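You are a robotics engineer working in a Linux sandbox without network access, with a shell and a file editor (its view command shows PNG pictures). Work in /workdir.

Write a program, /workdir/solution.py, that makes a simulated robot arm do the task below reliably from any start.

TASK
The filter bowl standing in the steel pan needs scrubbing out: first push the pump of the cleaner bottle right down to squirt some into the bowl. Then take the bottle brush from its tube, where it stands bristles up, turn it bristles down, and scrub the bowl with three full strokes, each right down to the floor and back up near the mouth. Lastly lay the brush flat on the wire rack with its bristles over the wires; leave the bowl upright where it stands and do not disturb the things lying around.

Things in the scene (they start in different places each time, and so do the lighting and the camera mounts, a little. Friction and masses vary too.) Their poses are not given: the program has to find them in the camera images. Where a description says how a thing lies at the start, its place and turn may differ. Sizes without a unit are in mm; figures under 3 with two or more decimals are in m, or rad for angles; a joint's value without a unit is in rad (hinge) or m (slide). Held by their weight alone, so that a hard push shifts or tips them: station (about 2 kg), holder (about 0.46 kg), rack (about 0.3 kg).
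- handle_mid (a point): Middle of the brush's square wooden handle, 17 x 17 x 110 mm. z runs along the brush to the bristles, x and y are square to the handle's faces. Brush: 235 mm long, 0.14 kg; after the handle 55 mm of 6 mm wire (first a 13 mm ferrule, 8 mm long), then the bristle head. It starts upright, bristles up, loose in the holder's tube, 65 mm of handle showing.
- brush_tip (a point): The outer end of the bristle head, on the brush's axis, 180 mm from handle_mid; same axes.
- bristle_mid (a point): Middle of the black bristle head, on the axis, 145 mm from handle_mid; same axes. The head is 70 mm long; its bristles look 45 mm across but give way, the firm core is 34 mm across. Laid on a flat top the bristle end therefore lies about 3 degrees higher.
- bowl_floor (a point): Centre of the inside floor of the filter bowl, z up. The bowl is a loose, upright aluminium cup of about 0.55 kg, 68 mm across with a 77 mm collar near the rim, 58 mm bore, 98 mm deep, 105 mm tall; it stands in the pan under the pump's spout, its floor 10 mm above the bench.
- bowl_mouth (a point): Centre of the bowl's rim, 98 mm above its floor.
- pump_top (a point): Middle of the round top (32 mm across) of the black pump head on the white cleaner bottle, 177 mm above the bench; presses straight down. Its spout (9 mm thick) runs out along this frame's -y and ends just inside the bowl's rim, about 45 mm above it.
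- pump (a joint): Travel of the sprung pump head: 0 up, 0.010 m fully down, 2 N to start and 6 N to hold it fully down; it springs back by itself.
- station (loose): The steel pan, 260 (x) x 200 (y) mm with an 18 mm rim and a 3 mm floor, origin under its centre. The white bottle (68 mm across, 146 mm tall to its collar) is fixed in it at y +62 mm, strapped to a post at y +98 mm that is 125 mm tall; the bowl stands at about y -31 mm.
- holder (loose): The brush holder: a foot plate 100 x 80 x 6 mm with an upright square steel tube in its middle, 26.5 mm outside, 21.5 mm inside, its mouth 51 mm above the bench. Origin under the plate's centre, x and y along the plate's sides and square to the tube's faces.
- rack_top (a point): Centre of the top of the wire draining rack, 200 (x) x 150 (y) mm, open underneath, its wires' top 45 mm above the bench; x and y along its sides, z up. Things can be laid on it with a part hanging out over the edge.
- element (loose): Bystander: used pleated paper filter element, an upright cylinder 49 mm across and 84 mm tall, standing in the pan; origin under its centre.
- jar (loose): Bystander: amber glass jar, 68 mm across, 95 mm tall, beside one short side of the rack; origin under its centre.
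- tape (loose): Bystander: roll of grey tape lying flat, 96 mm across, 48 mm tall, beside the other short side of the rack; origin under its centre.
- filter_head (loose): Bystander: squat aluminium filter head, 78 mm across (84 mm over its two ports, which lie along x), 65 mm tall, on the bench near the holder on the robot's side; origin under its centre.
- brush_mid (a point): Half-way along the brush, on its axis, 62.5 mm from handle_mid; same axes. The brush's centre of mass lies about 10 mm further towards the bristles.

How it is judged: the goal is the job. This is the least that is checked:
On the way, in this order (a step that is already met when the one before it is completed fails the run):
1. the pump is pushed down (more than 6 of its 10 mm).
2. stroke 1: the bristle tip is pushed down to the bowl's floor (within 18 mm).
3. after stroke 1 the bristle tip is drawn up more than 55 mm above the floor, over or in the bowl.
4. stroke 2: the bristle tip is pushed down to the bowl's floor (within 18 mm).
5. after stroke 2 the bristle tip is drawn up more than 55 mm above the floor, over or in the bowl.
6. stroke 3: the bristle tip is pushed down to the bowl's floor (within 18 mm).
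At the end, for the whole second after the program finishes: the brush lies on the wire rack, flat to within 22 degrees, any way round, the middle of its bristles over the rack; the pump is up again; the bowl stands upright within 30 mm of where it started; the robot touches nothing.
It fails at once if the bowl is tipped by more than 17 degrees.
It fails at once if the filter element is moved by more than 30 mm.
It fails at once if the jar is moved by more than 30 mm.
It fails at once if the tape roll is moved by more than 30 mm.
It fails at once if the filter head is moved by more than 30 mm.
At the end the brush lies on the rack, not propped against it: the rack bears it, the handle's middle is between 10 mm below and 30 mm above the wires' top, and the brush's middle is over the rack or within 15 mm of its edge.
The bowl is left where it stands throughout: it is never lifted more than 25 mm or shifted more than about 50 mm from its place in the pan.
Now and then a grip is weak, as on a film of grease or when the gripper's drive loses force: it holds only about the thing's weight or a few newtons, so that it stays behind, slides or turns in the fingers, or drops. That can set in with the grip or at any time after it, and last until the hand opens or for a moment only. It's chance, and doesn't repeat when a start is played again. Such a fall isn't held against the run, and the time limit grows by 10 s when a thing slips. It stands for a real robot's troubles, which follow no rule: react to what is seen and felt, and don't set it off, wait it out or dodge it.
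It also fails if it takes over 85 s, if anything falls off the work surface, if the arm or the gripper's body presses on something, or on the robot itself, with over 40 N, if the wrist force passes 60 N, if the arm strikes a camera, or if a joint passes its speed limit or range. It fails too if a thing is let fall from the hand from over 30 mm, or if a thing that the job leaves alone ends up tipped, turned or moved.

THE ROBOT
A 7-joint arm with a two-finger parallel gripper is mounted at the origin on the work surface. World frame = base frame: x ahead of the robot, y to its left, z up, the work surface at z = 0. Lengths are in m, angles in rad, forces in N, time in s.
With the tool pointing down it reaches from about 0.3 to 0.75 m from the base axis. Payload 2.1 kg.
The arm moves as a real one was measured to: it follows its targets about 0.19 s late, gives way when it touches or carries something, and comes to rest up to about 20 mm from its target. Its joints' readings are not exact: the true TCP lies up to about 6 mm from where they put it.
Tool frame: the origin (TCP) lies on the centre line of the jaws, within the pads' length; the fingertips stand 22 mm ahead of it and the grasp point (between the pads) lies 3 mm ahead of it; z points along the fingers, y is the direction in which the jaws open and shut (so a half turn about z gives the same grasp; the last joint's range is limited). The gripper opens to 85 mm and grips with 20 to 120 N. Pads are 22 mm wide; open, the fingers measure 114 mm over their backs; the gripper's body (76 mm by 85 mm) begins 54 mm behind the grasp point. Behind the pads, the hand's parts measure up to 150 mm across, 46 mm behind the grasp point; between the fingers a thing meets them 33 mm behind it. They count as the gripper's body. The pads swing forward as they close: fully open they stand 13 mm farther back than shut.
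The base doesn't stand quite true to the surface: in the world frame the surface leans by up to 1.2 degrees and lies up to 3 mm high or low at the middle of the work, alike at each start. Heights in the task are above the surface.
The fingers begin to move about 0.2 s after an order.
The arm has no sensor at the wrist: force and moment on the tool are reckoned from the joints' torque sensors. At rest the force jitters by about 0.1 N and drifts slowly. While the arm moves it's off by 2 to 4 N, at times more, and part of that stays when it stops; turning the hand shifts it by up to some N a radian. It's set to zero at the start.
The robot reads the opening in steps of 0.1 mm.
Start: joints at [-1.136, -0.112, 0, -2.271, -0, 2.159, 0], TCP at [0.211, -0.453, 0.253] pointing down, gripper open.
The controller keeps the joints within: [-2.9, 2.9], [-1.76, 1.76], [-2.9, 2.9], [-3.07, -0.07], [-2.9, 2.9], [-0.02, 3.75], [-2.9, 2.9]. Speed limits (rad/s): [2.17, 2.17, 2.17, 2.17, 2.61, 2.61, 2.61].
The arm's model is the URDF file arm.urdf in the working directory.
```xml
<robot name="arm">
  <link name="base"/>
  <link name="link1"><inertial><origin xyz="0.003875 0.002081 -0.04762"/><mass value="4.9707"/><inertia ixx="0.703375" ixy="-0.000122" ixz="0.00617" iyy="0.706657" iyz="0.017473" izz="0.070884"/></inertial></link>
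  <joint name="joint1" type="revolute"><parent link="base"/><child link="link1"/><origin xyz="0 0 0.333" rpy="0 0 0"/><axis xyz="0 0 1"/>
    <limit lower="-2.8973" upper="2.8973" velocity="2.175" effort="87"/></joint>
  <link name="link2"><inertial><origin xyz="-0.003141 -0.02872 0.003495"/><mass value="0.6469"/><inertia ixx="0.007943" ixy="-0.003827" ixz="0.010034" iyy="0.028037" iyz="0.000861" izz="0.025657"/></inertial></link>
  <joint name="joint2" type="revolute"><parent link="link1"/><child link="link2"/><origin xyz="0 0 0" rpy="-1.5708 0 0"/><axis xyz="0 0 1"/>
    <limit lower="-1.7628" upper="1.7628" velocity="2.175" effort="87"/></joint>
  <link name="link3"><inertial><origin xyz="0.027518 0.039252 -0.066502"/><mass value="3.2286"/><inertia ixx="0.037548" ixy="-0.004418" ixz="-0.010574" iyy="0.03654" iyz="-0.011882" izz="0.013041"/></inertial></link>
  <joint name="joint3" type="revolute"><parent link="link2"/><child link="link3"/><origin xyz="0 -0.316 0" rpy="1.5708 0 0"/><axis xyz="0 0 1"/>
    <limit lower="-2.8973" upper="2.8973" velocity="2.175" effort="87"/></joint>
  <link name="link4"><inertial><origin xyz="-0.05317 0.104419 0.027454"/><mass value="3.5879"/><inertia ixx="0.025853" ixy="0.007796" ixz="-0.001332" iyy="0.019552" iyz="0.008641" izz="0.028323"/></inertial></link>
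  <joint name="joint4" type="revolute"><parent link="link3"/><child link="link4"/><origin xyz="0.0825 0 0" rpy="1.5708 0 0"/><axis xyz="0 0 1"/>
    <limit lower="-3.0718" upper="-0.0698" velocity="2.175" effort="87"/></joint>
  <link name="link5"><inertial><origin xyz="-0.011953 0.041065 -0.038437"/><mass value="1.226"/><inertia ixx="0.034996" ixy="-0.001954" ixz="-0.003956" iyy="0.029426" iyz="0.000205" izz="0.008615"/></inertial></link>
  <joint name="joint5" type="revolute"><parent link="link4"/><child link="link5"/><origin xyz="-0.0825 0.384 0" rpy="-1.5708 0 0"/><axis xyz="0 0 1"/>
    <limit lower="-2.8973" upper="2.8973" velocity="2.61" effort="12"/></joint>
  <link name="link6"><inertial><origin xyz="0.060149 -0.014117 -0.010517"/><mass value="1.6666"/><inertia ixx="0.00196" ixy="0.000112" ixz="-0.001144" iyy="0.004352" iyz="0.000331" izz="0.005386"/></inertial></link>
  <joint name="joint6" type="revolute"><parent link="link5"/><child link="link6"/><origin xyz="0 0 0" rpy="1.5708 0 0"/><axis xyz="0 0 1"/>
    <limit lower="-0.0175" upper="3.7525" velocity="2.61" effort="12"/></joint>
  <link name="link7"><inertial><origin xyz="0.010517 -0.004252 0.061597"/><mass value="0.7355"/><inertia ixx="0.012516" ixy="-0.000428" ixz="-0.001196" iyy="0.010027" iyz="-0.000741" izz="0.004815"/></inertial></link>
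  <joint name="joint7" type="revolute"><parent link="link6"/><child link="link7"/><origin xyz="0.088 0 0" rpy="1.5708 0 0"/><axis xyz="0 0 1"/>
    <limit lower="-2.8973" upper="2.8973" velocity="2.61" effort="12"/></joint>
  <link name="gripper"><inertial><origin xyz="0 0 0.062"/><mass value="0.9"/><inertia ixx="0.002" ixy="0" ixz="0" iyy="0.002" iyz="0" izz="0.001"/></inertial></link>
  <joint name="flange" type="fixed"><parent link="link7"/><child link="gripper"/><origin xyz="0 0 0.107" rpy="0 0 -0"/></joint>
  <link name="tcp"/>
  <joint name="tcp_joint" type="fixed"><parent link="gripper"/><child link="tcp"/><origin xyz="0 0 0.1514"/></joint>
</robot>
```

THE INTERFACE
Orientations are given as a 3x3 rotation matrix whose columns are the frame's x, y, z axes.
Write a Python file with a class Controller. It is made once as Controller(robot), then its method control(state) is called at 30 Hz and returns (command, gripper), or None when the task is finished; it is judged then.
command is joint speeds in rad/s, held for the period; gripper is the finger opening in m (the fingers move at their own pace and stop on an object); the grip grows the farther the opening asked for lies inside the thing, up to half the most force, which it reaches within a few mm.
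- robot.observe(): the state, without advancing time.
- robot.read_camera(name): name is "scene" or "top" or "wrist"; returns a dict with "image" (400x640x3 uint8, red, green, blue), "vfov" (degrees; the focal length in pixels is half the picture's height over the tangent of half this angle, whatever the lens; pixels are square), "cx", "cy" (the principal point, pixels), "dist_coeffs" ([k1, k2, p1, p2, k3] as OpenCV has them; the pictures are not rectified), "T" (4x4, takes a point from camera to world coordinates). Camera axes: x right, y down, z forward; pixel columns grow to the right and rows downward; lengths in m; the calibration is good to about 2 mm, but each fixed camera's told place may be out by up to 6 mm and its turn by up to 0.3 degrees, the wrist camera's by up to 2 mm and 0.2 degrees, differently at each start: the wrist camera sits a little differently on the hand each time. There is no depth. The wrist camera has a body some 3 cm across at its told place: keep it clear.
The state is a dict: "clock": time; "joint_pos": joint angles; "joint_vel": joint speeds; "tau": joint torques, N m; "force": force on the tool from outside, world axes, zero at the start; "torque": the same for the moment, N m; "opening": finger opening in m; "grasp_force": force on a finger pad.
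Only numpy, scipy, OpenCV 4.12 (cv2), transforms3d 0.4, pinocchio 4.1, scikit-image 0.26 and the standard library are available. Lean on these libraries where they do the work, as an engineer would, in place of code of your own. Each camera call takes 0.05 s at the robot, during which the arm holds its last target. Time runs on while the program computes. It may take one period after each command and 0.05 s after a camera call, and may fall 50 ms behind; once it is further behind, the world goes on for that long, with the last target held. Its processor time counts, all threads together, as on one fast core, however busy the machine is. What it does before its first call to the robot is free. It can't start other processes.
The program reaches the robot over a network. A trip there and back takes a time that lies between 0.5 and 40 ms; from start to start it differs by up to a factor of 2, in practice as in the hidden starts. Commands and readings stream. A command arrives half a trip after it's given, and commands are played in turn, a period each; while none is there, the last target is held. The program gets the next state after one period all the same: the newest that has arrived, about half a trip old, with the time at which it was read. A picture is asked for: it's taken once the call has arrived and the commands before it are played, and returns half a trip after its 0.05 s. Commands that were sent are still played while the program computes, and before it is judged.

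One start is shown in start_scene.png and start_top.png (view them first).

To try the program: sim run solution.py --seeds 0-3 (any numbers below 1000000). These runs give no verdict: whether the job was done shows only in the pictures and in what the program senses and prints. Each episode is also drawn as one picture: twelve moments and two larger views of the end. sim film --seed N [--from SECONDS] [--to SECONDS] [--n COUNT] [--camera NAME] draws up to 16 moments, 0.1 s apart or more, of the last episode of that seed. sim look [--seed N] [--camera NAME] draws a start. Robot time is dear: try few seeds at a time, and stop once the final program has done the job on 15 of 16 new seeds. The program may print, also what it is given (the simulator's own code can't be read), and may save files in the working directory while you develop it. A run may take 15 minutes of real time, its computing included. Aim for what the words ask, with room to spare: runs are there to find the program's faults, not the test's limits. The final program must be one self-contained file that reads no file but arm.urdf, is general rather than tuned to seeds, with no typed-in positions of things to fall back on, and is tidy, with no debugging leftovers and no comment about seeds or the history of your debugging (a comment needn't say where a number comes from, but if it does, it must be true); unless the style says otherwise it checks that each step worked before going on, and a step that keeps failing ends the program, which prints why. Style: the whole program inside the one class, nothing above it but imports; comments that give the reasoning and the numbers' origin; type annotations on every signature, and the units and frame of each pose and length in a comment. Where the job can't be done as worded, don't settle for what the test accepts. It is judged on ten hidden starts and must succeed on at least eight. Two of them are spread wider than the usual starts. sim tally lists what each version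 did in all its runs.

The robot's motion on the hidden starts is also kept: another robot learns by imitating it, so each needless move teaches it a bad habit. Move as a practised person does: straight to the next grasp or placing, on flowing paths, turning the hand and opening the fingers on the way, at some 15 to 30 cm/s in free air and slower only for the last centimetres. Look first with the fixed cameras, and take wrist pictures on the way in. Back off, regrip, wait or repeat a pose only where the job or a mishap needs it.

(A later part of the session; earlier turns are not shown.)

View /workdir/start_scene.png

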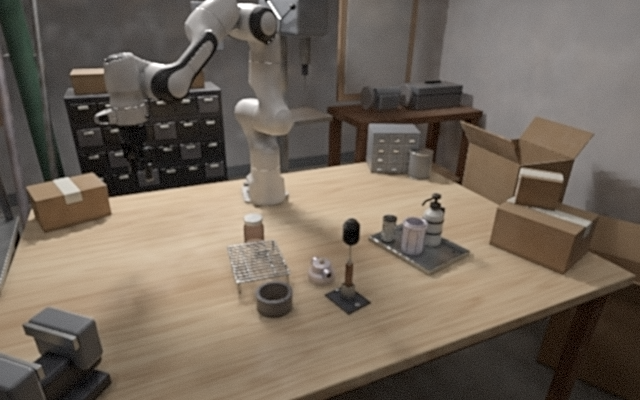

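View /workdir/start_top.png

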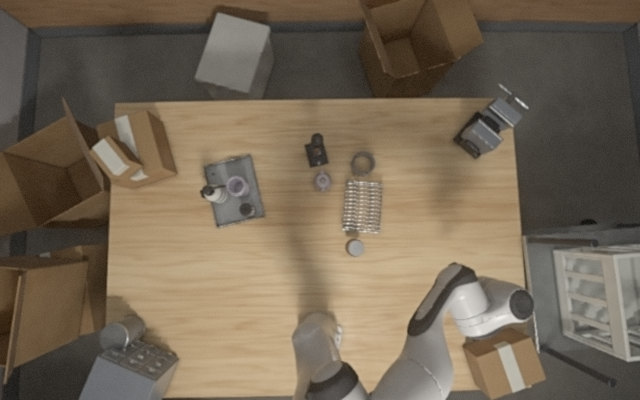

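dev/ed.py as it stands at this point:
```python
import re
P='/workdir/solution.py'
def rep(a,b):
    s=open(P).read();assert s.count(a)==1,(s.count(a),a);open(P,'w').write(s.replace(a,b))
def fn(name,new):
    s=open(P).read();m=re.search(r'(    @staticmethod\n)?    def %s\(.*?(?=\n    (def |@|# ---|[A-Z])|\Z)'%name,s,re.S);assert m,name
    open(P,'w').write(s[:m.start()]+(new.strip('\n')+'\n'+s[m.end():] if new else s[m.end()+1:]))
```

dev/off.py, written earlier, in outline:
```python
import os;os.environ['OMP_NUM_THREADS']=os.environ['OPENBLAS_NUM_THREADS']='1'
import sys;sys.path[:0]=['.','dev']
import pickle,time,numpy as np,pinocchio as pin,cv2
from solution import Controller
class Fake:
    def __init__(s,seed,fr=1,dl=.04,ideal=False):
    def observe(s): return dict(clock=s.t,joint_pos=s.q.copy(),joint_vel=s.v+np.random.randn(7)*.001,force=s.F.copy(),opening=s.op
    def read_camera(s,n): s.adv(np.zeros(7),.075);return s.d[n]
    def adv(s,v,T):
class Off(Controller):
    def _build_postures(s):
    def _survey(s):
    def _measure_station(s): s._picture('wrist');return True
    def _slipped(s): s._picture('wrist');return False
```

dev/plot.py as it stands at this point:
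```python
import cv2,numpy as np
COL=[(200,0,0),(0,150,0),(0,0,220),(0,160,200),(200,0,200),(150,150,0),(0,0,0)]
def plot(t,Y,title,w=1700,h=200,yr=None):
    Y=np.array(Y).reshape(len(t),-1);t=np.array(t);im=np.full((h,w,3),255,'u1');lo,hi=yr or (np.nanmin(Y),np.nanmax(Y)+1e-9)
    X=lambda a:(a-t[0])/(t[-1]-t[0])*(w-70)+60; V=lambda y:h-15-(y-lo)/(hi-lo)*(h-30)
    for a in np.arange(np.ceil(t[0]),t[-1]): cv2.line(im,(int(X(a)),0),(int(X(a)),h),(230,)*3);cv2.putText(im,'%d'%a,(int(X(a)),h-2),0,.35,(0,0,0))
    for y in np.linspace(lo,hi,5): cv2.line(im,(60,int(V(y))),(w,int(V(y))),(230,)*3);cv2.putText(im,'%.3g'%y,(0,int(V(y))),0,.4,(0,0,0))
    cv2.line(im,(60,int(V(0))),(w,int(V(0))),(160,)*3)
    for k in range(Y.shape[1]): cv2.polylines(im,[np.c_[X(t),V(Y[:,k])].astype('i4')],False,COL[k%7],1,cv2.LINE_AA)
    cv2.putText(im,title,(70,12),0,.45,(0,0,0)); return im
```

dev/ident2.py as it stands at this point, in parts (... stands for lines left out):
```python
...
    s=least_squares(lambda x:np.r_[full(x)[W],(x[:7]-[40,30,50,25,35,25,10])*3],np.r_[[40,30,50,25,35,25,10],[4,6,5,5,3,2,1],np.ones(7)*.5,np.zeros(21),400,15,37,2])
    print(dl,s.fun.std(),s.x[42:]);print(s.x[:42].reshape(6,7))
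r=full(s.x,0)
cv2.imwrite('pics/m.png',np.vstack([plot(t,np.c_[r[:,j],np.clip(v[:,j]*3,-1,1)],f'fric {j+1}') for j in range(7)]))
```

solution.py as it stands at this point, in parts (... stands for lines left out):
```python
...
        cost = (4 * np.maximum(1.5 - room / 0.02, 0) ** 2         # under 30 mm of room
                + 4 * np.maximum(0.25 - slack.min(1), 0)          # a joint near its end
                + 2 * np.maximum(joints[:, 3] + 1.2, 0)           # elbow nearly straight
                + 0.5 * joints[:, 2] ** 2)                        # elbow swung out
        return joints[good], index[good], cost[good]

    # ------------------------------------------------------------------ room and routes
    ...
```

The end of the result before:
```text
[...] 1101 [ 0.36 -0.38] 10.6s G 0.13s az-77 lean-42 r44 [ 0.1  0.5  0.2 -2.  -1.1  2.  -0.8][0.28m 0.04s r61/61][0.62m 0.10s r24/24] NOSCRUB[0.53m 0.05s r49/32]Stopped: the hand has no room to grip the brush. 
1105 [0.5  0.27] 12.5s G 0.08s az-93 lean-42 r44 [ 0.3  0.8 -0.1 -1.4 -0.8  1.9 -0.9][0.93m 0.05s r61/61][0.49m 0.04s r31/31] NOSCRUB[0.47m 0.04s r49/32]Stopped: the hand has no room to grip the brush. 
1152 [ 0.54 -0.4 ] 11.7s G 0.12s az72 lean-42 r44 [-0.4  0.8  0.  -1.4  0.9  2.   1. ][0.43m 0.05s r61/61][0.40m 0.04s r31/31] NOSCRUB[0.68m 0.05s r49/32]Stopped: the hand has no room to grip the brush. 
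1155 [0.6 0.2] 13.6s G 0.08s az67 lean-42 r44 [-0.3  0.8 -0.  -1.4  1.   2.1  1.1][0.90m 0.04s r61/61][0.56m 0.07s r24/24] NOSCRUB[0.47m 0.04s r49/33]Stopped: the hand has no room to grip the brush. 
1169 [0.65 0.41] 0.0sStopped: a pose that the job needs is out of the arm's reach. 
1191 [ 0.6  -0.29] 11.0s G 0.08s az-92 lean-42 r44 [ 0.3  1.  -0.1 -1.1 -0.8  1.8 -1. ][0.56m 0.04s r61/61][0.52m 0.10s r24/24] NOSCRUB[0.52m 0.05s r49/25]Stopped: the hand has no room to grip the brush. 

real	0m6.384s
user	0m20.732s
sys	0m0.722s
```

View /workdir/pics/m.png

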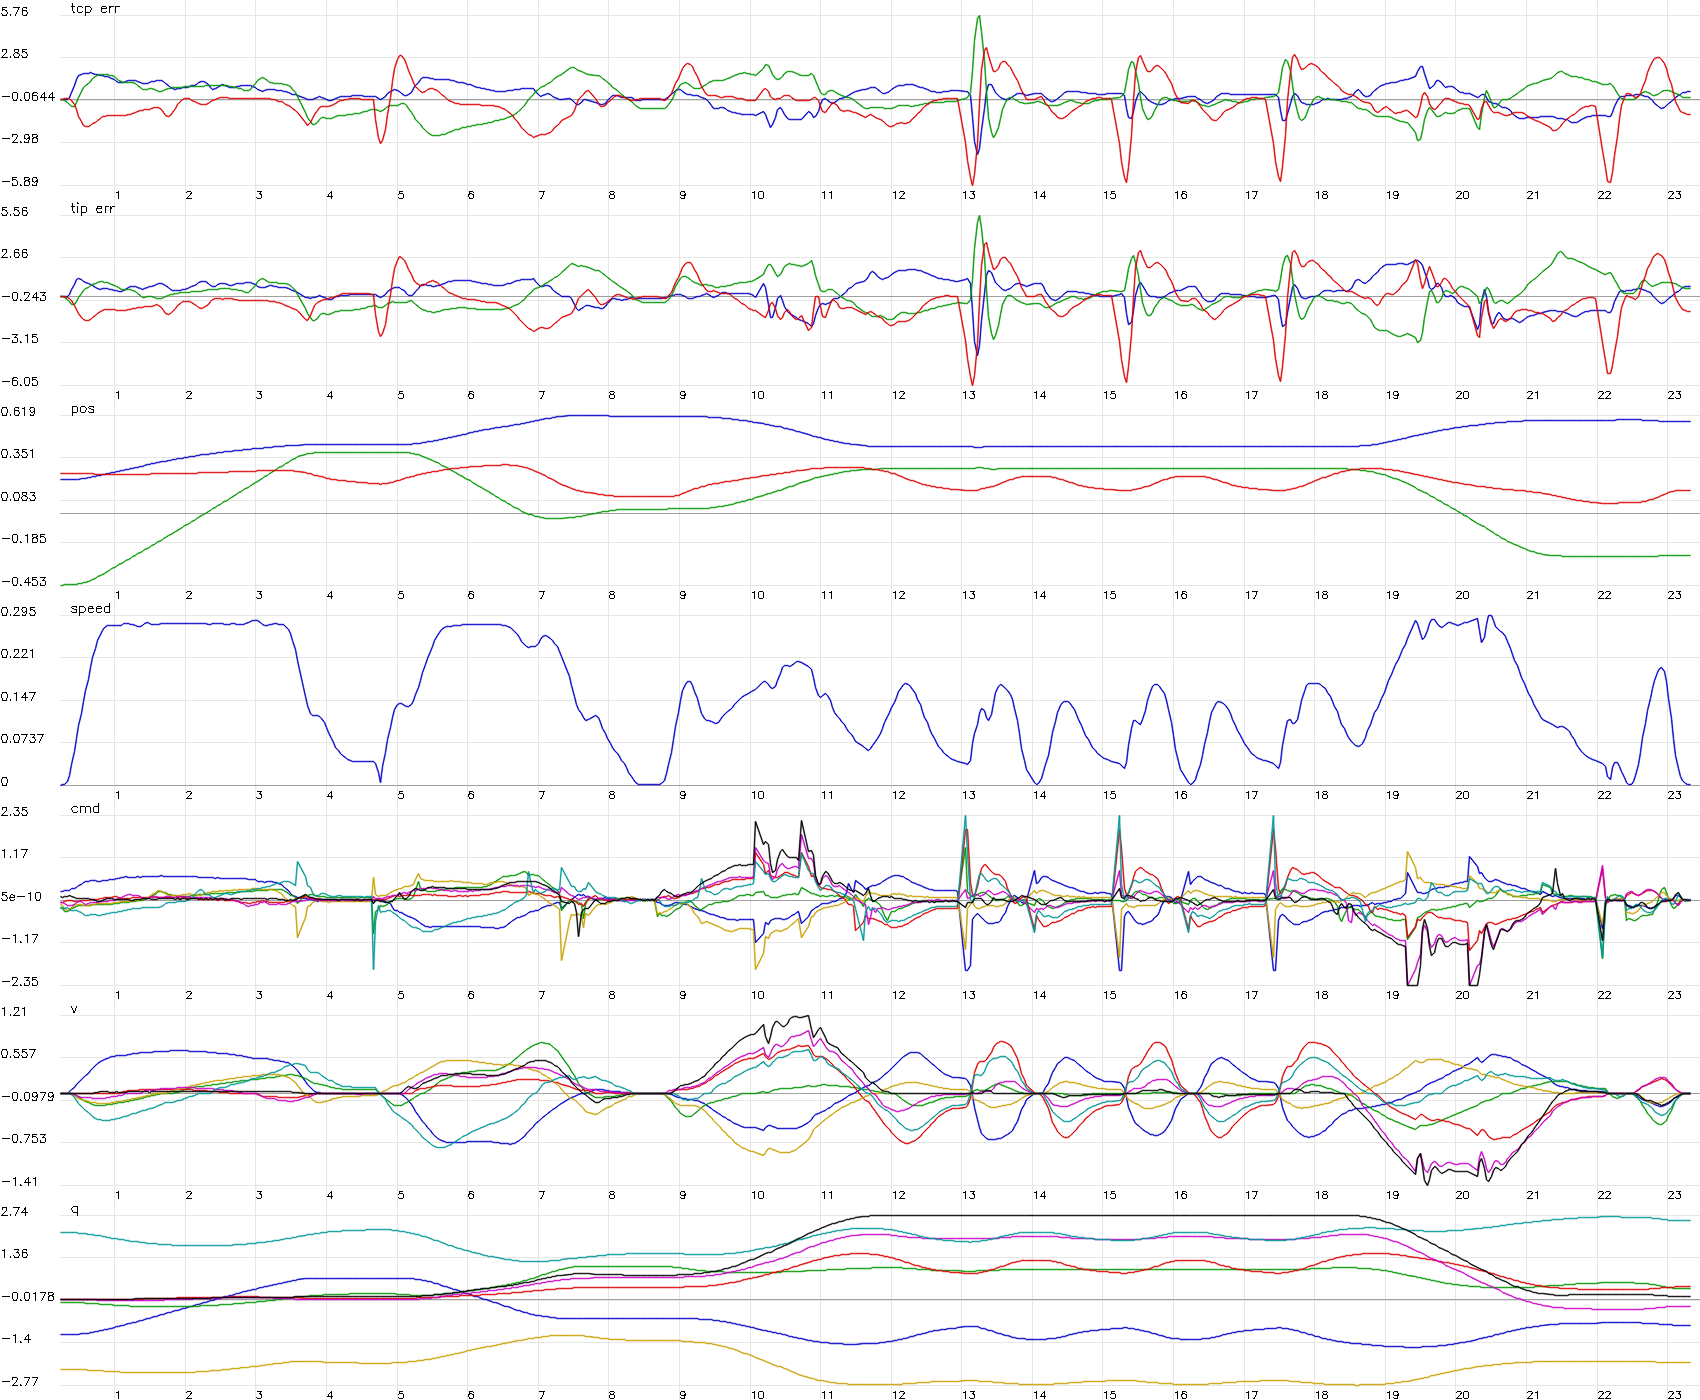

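```bash
cd /workdir; python - <<'E'
import sys;sys.path.insert(0,'/workdir/dev')
from ed import *
rep('''                + 0.5 * joints[:, 2] ** 2)                        # elbow swung out
''','''                + 0.5 * joints[:, 2] ** 2                         # elbow swung out
                + np.abs(moved - joints).sum(1))                  # much motion to rise
''')
E
cat > dev/tail.py <<'E'

import pickle as _pk, hashlib as _h, time as _t
_Base=Controller
np.set_printoptions(precision=1,suppress=True,linewidth=200)
class Controller(_Base):
    def __init__(s,r):
        s.L=[];s.V=[];s.Fi=[];s.id=None;s.mute=False;super().__init__(r)
    def _picture(s,n):
        v=super()._picture(n);v['k']=len(s.V);s.V.append(dict({k:x for k,x in v.items() if k!='channels'},name=n,state=s.state,held=s.held,brush=s.brush.copy(),things=dict(s.things)))
        if s.id is None: s.id=_h.md5(v['image'].tobytes()).hexdigest()[:8];print('ID',s.id)
        return v
    def _fit(s,views,shape,pose,spread,reach=6):
        p,sup=super()._fit(views,shape,pose,spread,reach)
        if not s.mute:
            s.Fi.append(([v['k'] for v in views],shape,pose,p,sup))
            if VERB: print(f'{s.state["clock"]:.1f} {shape} {sup:.2f}',p[:3,3]*1e3,Rotation.from_matrix(p[:3,:3]).as_euler('ZYX',True))
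        return p,sup
    def _slipped(s):
        s.mute=True;t=_t.process_time();o=super()._slipped();t=_t.process_time()-t;s.mute=False;h=s.held
        s.Fi.append(([len(s.V)-1],'brush',None,s.V[-1]['T']@np.linalg.inv(s.mount)@h,float(o)))
        if VERB or o: print(f'{s.state["clock"]:.1f} held tip',(h@[0,0,.18,1])[:3]*1e3,f'lean {np.degrees(np.arcsin(h[2,2])):.1f} open {s.state["opening"]*1e3:.1f} gf {s.state["grasp_force"]:.0f} tipz {s._tip()[2]*1e3:.1f} cpu {t:.3f}')
        return o
    def _feel(s,*a,**k):
        o=yield from super()._feel(*a,**k)
        print(f'{s.state["clock"]:.1f} feel',o,f'z {(s._tip()[2] if s.held is not None else s._tcp()[2,3]-s._pump_pose(0)[2,3])*1e3:.1f}');return o
    def control(s,st):
        try: o=super().control(st)
        except Exception:
            import traceback;print(traceback.format_exc());o=None
        s.L.append((s.state,s._reference(),s.target.copy(),s._tcp(),s._tcp(s._reference()),s.bias.copy(),s.grip))
        if o is None or st['clock']>83: _pk.dump((s.L,s.V,s.Fi),open(f'data/r_{s.id}.pkl','wb'))
        return inject(s,o) if o else o
E
cat > dev/go.sh <<'E'
# usage: go.sh seeds verb [inject file]
cd /workdir; (cat solution.py; echo "VERB=${2:-0}"; cat ${3:-dev/noinj.py} dev/tail.py) > dev/run.py
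sim run dev/run.py --seeds $1 > /tmp/out.txt; cat /tmp/out.txt >> dev/history.txt
awk '/^seed [0-9]+:/{gsub(":","",$2);s=$2} /^ *ID /{print s,$2}' /tmp/out.txt | while read s h; do mv data/r_$h.pkl data/run$s.pkl; done
grep -v -E "printed:|^ *ID " /tmp/out.txt | sed 's/(forces smoothed.*limit)//'
E
echo "def inject(s,o): return o" > dev/noinj.py
cat > dev/show.py <<'E'
from off import *
from plot import plot
def load(k):
    L,V,F=pickle.load(open(f'data/run{k}.pkl','rb'))
    for v in V: v['channels']=cv2.transform(cv2.LUT(v["image"], np.log(np.arange(256, dtype=np.float32) + 8)), np.array([[1 / 3] * 3, [1, 0, -1], [1, -1, 0]]))
    return L,V,F
c=Off(Fake(0))
def draw(im,v,shape,p,col=(255,0,0)):
    for u in c._project(v,c._apply(p,c._outline(v,shape,p)[0])): cv2.circle(im,tuple((u*8).round().astype(int)),7,col,-1,cv2.LINE_AA,3)
def tile(I,n,f='pics/n.png'):
    I=I+[I[0]*0]*(-len(I)%n);cv2.imwrite(f,np.vstack([np.hstack(I[i:i+n]) for i in range(0,len(I),n)])[...,::-1])
if __name__=='__main__':
    L,V,F=load(sys.argv[1]);S=lambda k:np.array([l[0][k] for l in L]);t=S('clock');t=t+np.arange(len(t))*1e-7;T=np.array([l[3] for l in L]);R=np.array([l[4] for l in L])
    cv2.imwrite('pics/m.png',np.vstack([plot(t,(T-R)[:,:3,3]*1e3,'tcp err'),plot(t,((T-R)@[-.14,0,.01,1])[:,:3]*1e3,'tip err'),plot(t,T[:,:3,3],'pos'),plot(t,np.linalg.norm(np.gradient(T[:,:3,3],t,axis=0),axis=1),'speed'),plot(t,S('joint_vel'),'v'),plot(t,S('force'),'F',h=300),plot(t,[l[5] for l in L],'bias'),plot(t,np.c_[S('opening')*1e3,S('grasp_force')],'grip',h=150)]))
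    I=[v['image'].copy() for v in V]
    for ks,sh,_,p,sup in F:
        for k in ks: draw(I[k],V[k],sh,p)
    for i,v in zip(I,V): cv2.putText(i,'%d t=%.1f'%(v['k'],v['state']['clock']),(5,390),0,.6,(255,255,0),2)
    tile([I[k] for k in (map(int,sys.argv[2].split(',')) if len(sys.argv)>2 else range(3,len(I)))],3)
E
time bash dev/go.sh 0-1 1; python dev/show.py 0 3,4,5,6,7,8,9,10,14,16,17,18
```

```text
seed 0: ran (27.73 s, 0.8 s of it while the program computed)
  peaks : {'wrist_N': 16.49, 'joint_speed': 0.67}
    0.2 holder 1.00 [606.9  36.    0. ] [23.8  0.   0. ]
    3.8 station 0.75 [430.1 319.8   1.7] [-3.6  0.   0. ]
    3.8 bowl 0.83 [424.4 291.    1.7] [-3.6  0.   0. ]
    4.9 feel [-4.6 -2.8 14.3] z -10.1
    7.7 brush in tube 0.71 [605.6  38.   57.6] [19.9 -0.7 -0.2]
    8.1 brush in tube 0.51 [601.6  45.5  57. ] [19.4 -0.5 -1. ]
    The brush slipped in the fingers, 16 mm at its tip.
    10.6 held tip [-136.5   -0.4  -37.4] lean -19.9 open 16.7 gf 58 tipz 324.1 cpu 0.076
    The brush slipped in the fingers, 138 mm at its tip.
    12.3 held tip [-121.7    1.7   99.8] lean 36.4 open 16.7 gf 58 tipz 275.2 cpu 0.076
    The brush slipped in the fingers, 123 mm at its tip.
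    13.4 held tip [-140.5    0.3  -21.8] lean -12.3 open 16.7 gf 58 tipz 218.3 cpu 0.082
    The brush slipped in the fingers, 121 mm at its tip.
    15.2 held tip [ -80.1   -1.9 -126.8] lean -59.8 open 16.7 gf 58 tipz 191.4 cpu 0.077
    16.6 held tip [ -80.    -2.3 -128.8] lean -60.0 open 16.7 gf 58 tipz 159.4 cpu 0.010
    17.2 held tip [ -77.6   -2.4 -131.7] lean -60.5 open 16.7 gf 58 tipz 147.6 cpu 0.010
    The brush slipped in the fingers, 130 mm at its tip.
    17.8 held tip [-137.3    0.5  -15.8] lean -9.9 open 16.3 gf 60 tipz -8.9 cpu 0.067
    The brush slipped in the fingers, 120 mm at its tip.
    18.7 held tip [ -84.1   -2.1 -123.1] lean -57.3 open 16.3 gf 60 tipz 139.8 cpu 0.087
    19.6 held tip [ -82.    -2.3 -118.4] lean -57.1 open 16.3 gf 60 tipz 132.6 cpu 0.007
    The brush slipped in the fingers, 81 mm at its tip.
    19.6 held tip [-130.4   -0.3  -53.8] lean -25.1 open 16.3 gf 60 tipz 40.0 cpu 0.063
    20.6 held tip [-130.2   -2.1  -59.9] lean -26.2 open 16.3 gf 60 tipz 90.2 cpu 0.010
    21.3 held tip [-130.4   -2.   -60.7] lean -26.1 open 16.3 gf 60 tipz 149.3 cpu 0.006
    The brush slipped in the fingers, 142 mm at its tip.
    22.1 held tip [-113.3    0.    80.1] lean 31.0 open 16.3 gf 60 tipz -2.2 cpu 0.075
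    23.1 held tip [-113.2   -2.3   79.8] lean 31.1 open 16.3 gf 60 tipz 44.9 cpu 0.083
    The brush slipped in the fingers, 209 mm at its tip.
    24.0 held tip [ -80.1   -2.  -126.3] lean -59.8 open 16.3 gf 60 tipz 293.1 cpu 0.066
    25.4 held tip [ -79.6   -2.  -126.2] lean -59.8 open 16.3 gf 60 tipz 242.1 cpu 0.010
    The brush slipped in the fingers, 83 mm at its tip.
    26.1 held tip [-129.4   -1.8  -60.2] lean -27.6 open 16.3 gf 60 tipz 99.5 cpu 0.072
    Stopped: the brush keeps slipping in the fingers.
seed 1: stopped at 6.90 s: the arm or the gripper's body pressed on something with over 40 N (gripper body on brush_c0) (6.9 s, 0.24 s of it while the program computed)
  peaks : {'wrist_N': 17.77, 'joint_speed': 0.39}
    0.2 holder 1.00 [602.6 119.8   0. ] [-1.4  0.   0. ]
    2.2 station 0.57 [ 443.3 -181.6    2.1] [27.6  0.   0. ]
    2.2 bowl 0.78 [ 463.  -209.     2.1] [27.6  0.   0. ]
    3.2 feel [-6.7  2.1 15.4] z -7.8
    5.5 brush in tube 0.58 [611.6 115.5  56.7] [-4.3 -0.8 -1.2]
    6.0 brush in tube 0.44 [609.6 134.7  58.1] [-6.3 -0.8 -1.5]
seed 0 drawn, picture: /workdir/pics/film_27_0.png
seed 1 drawn, picture: /workdir/pics/film_27_1.png
2 run
mv: cannot stat 'data/r_91c9d68b.pkl': No such file or directory

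real	0m38.631s
user	0m0.048s
sys	0m0.029s
```

View /workdir/pics/n.png

View /workdir/pics/m.png

View /workdir/pics/film_27_1.png

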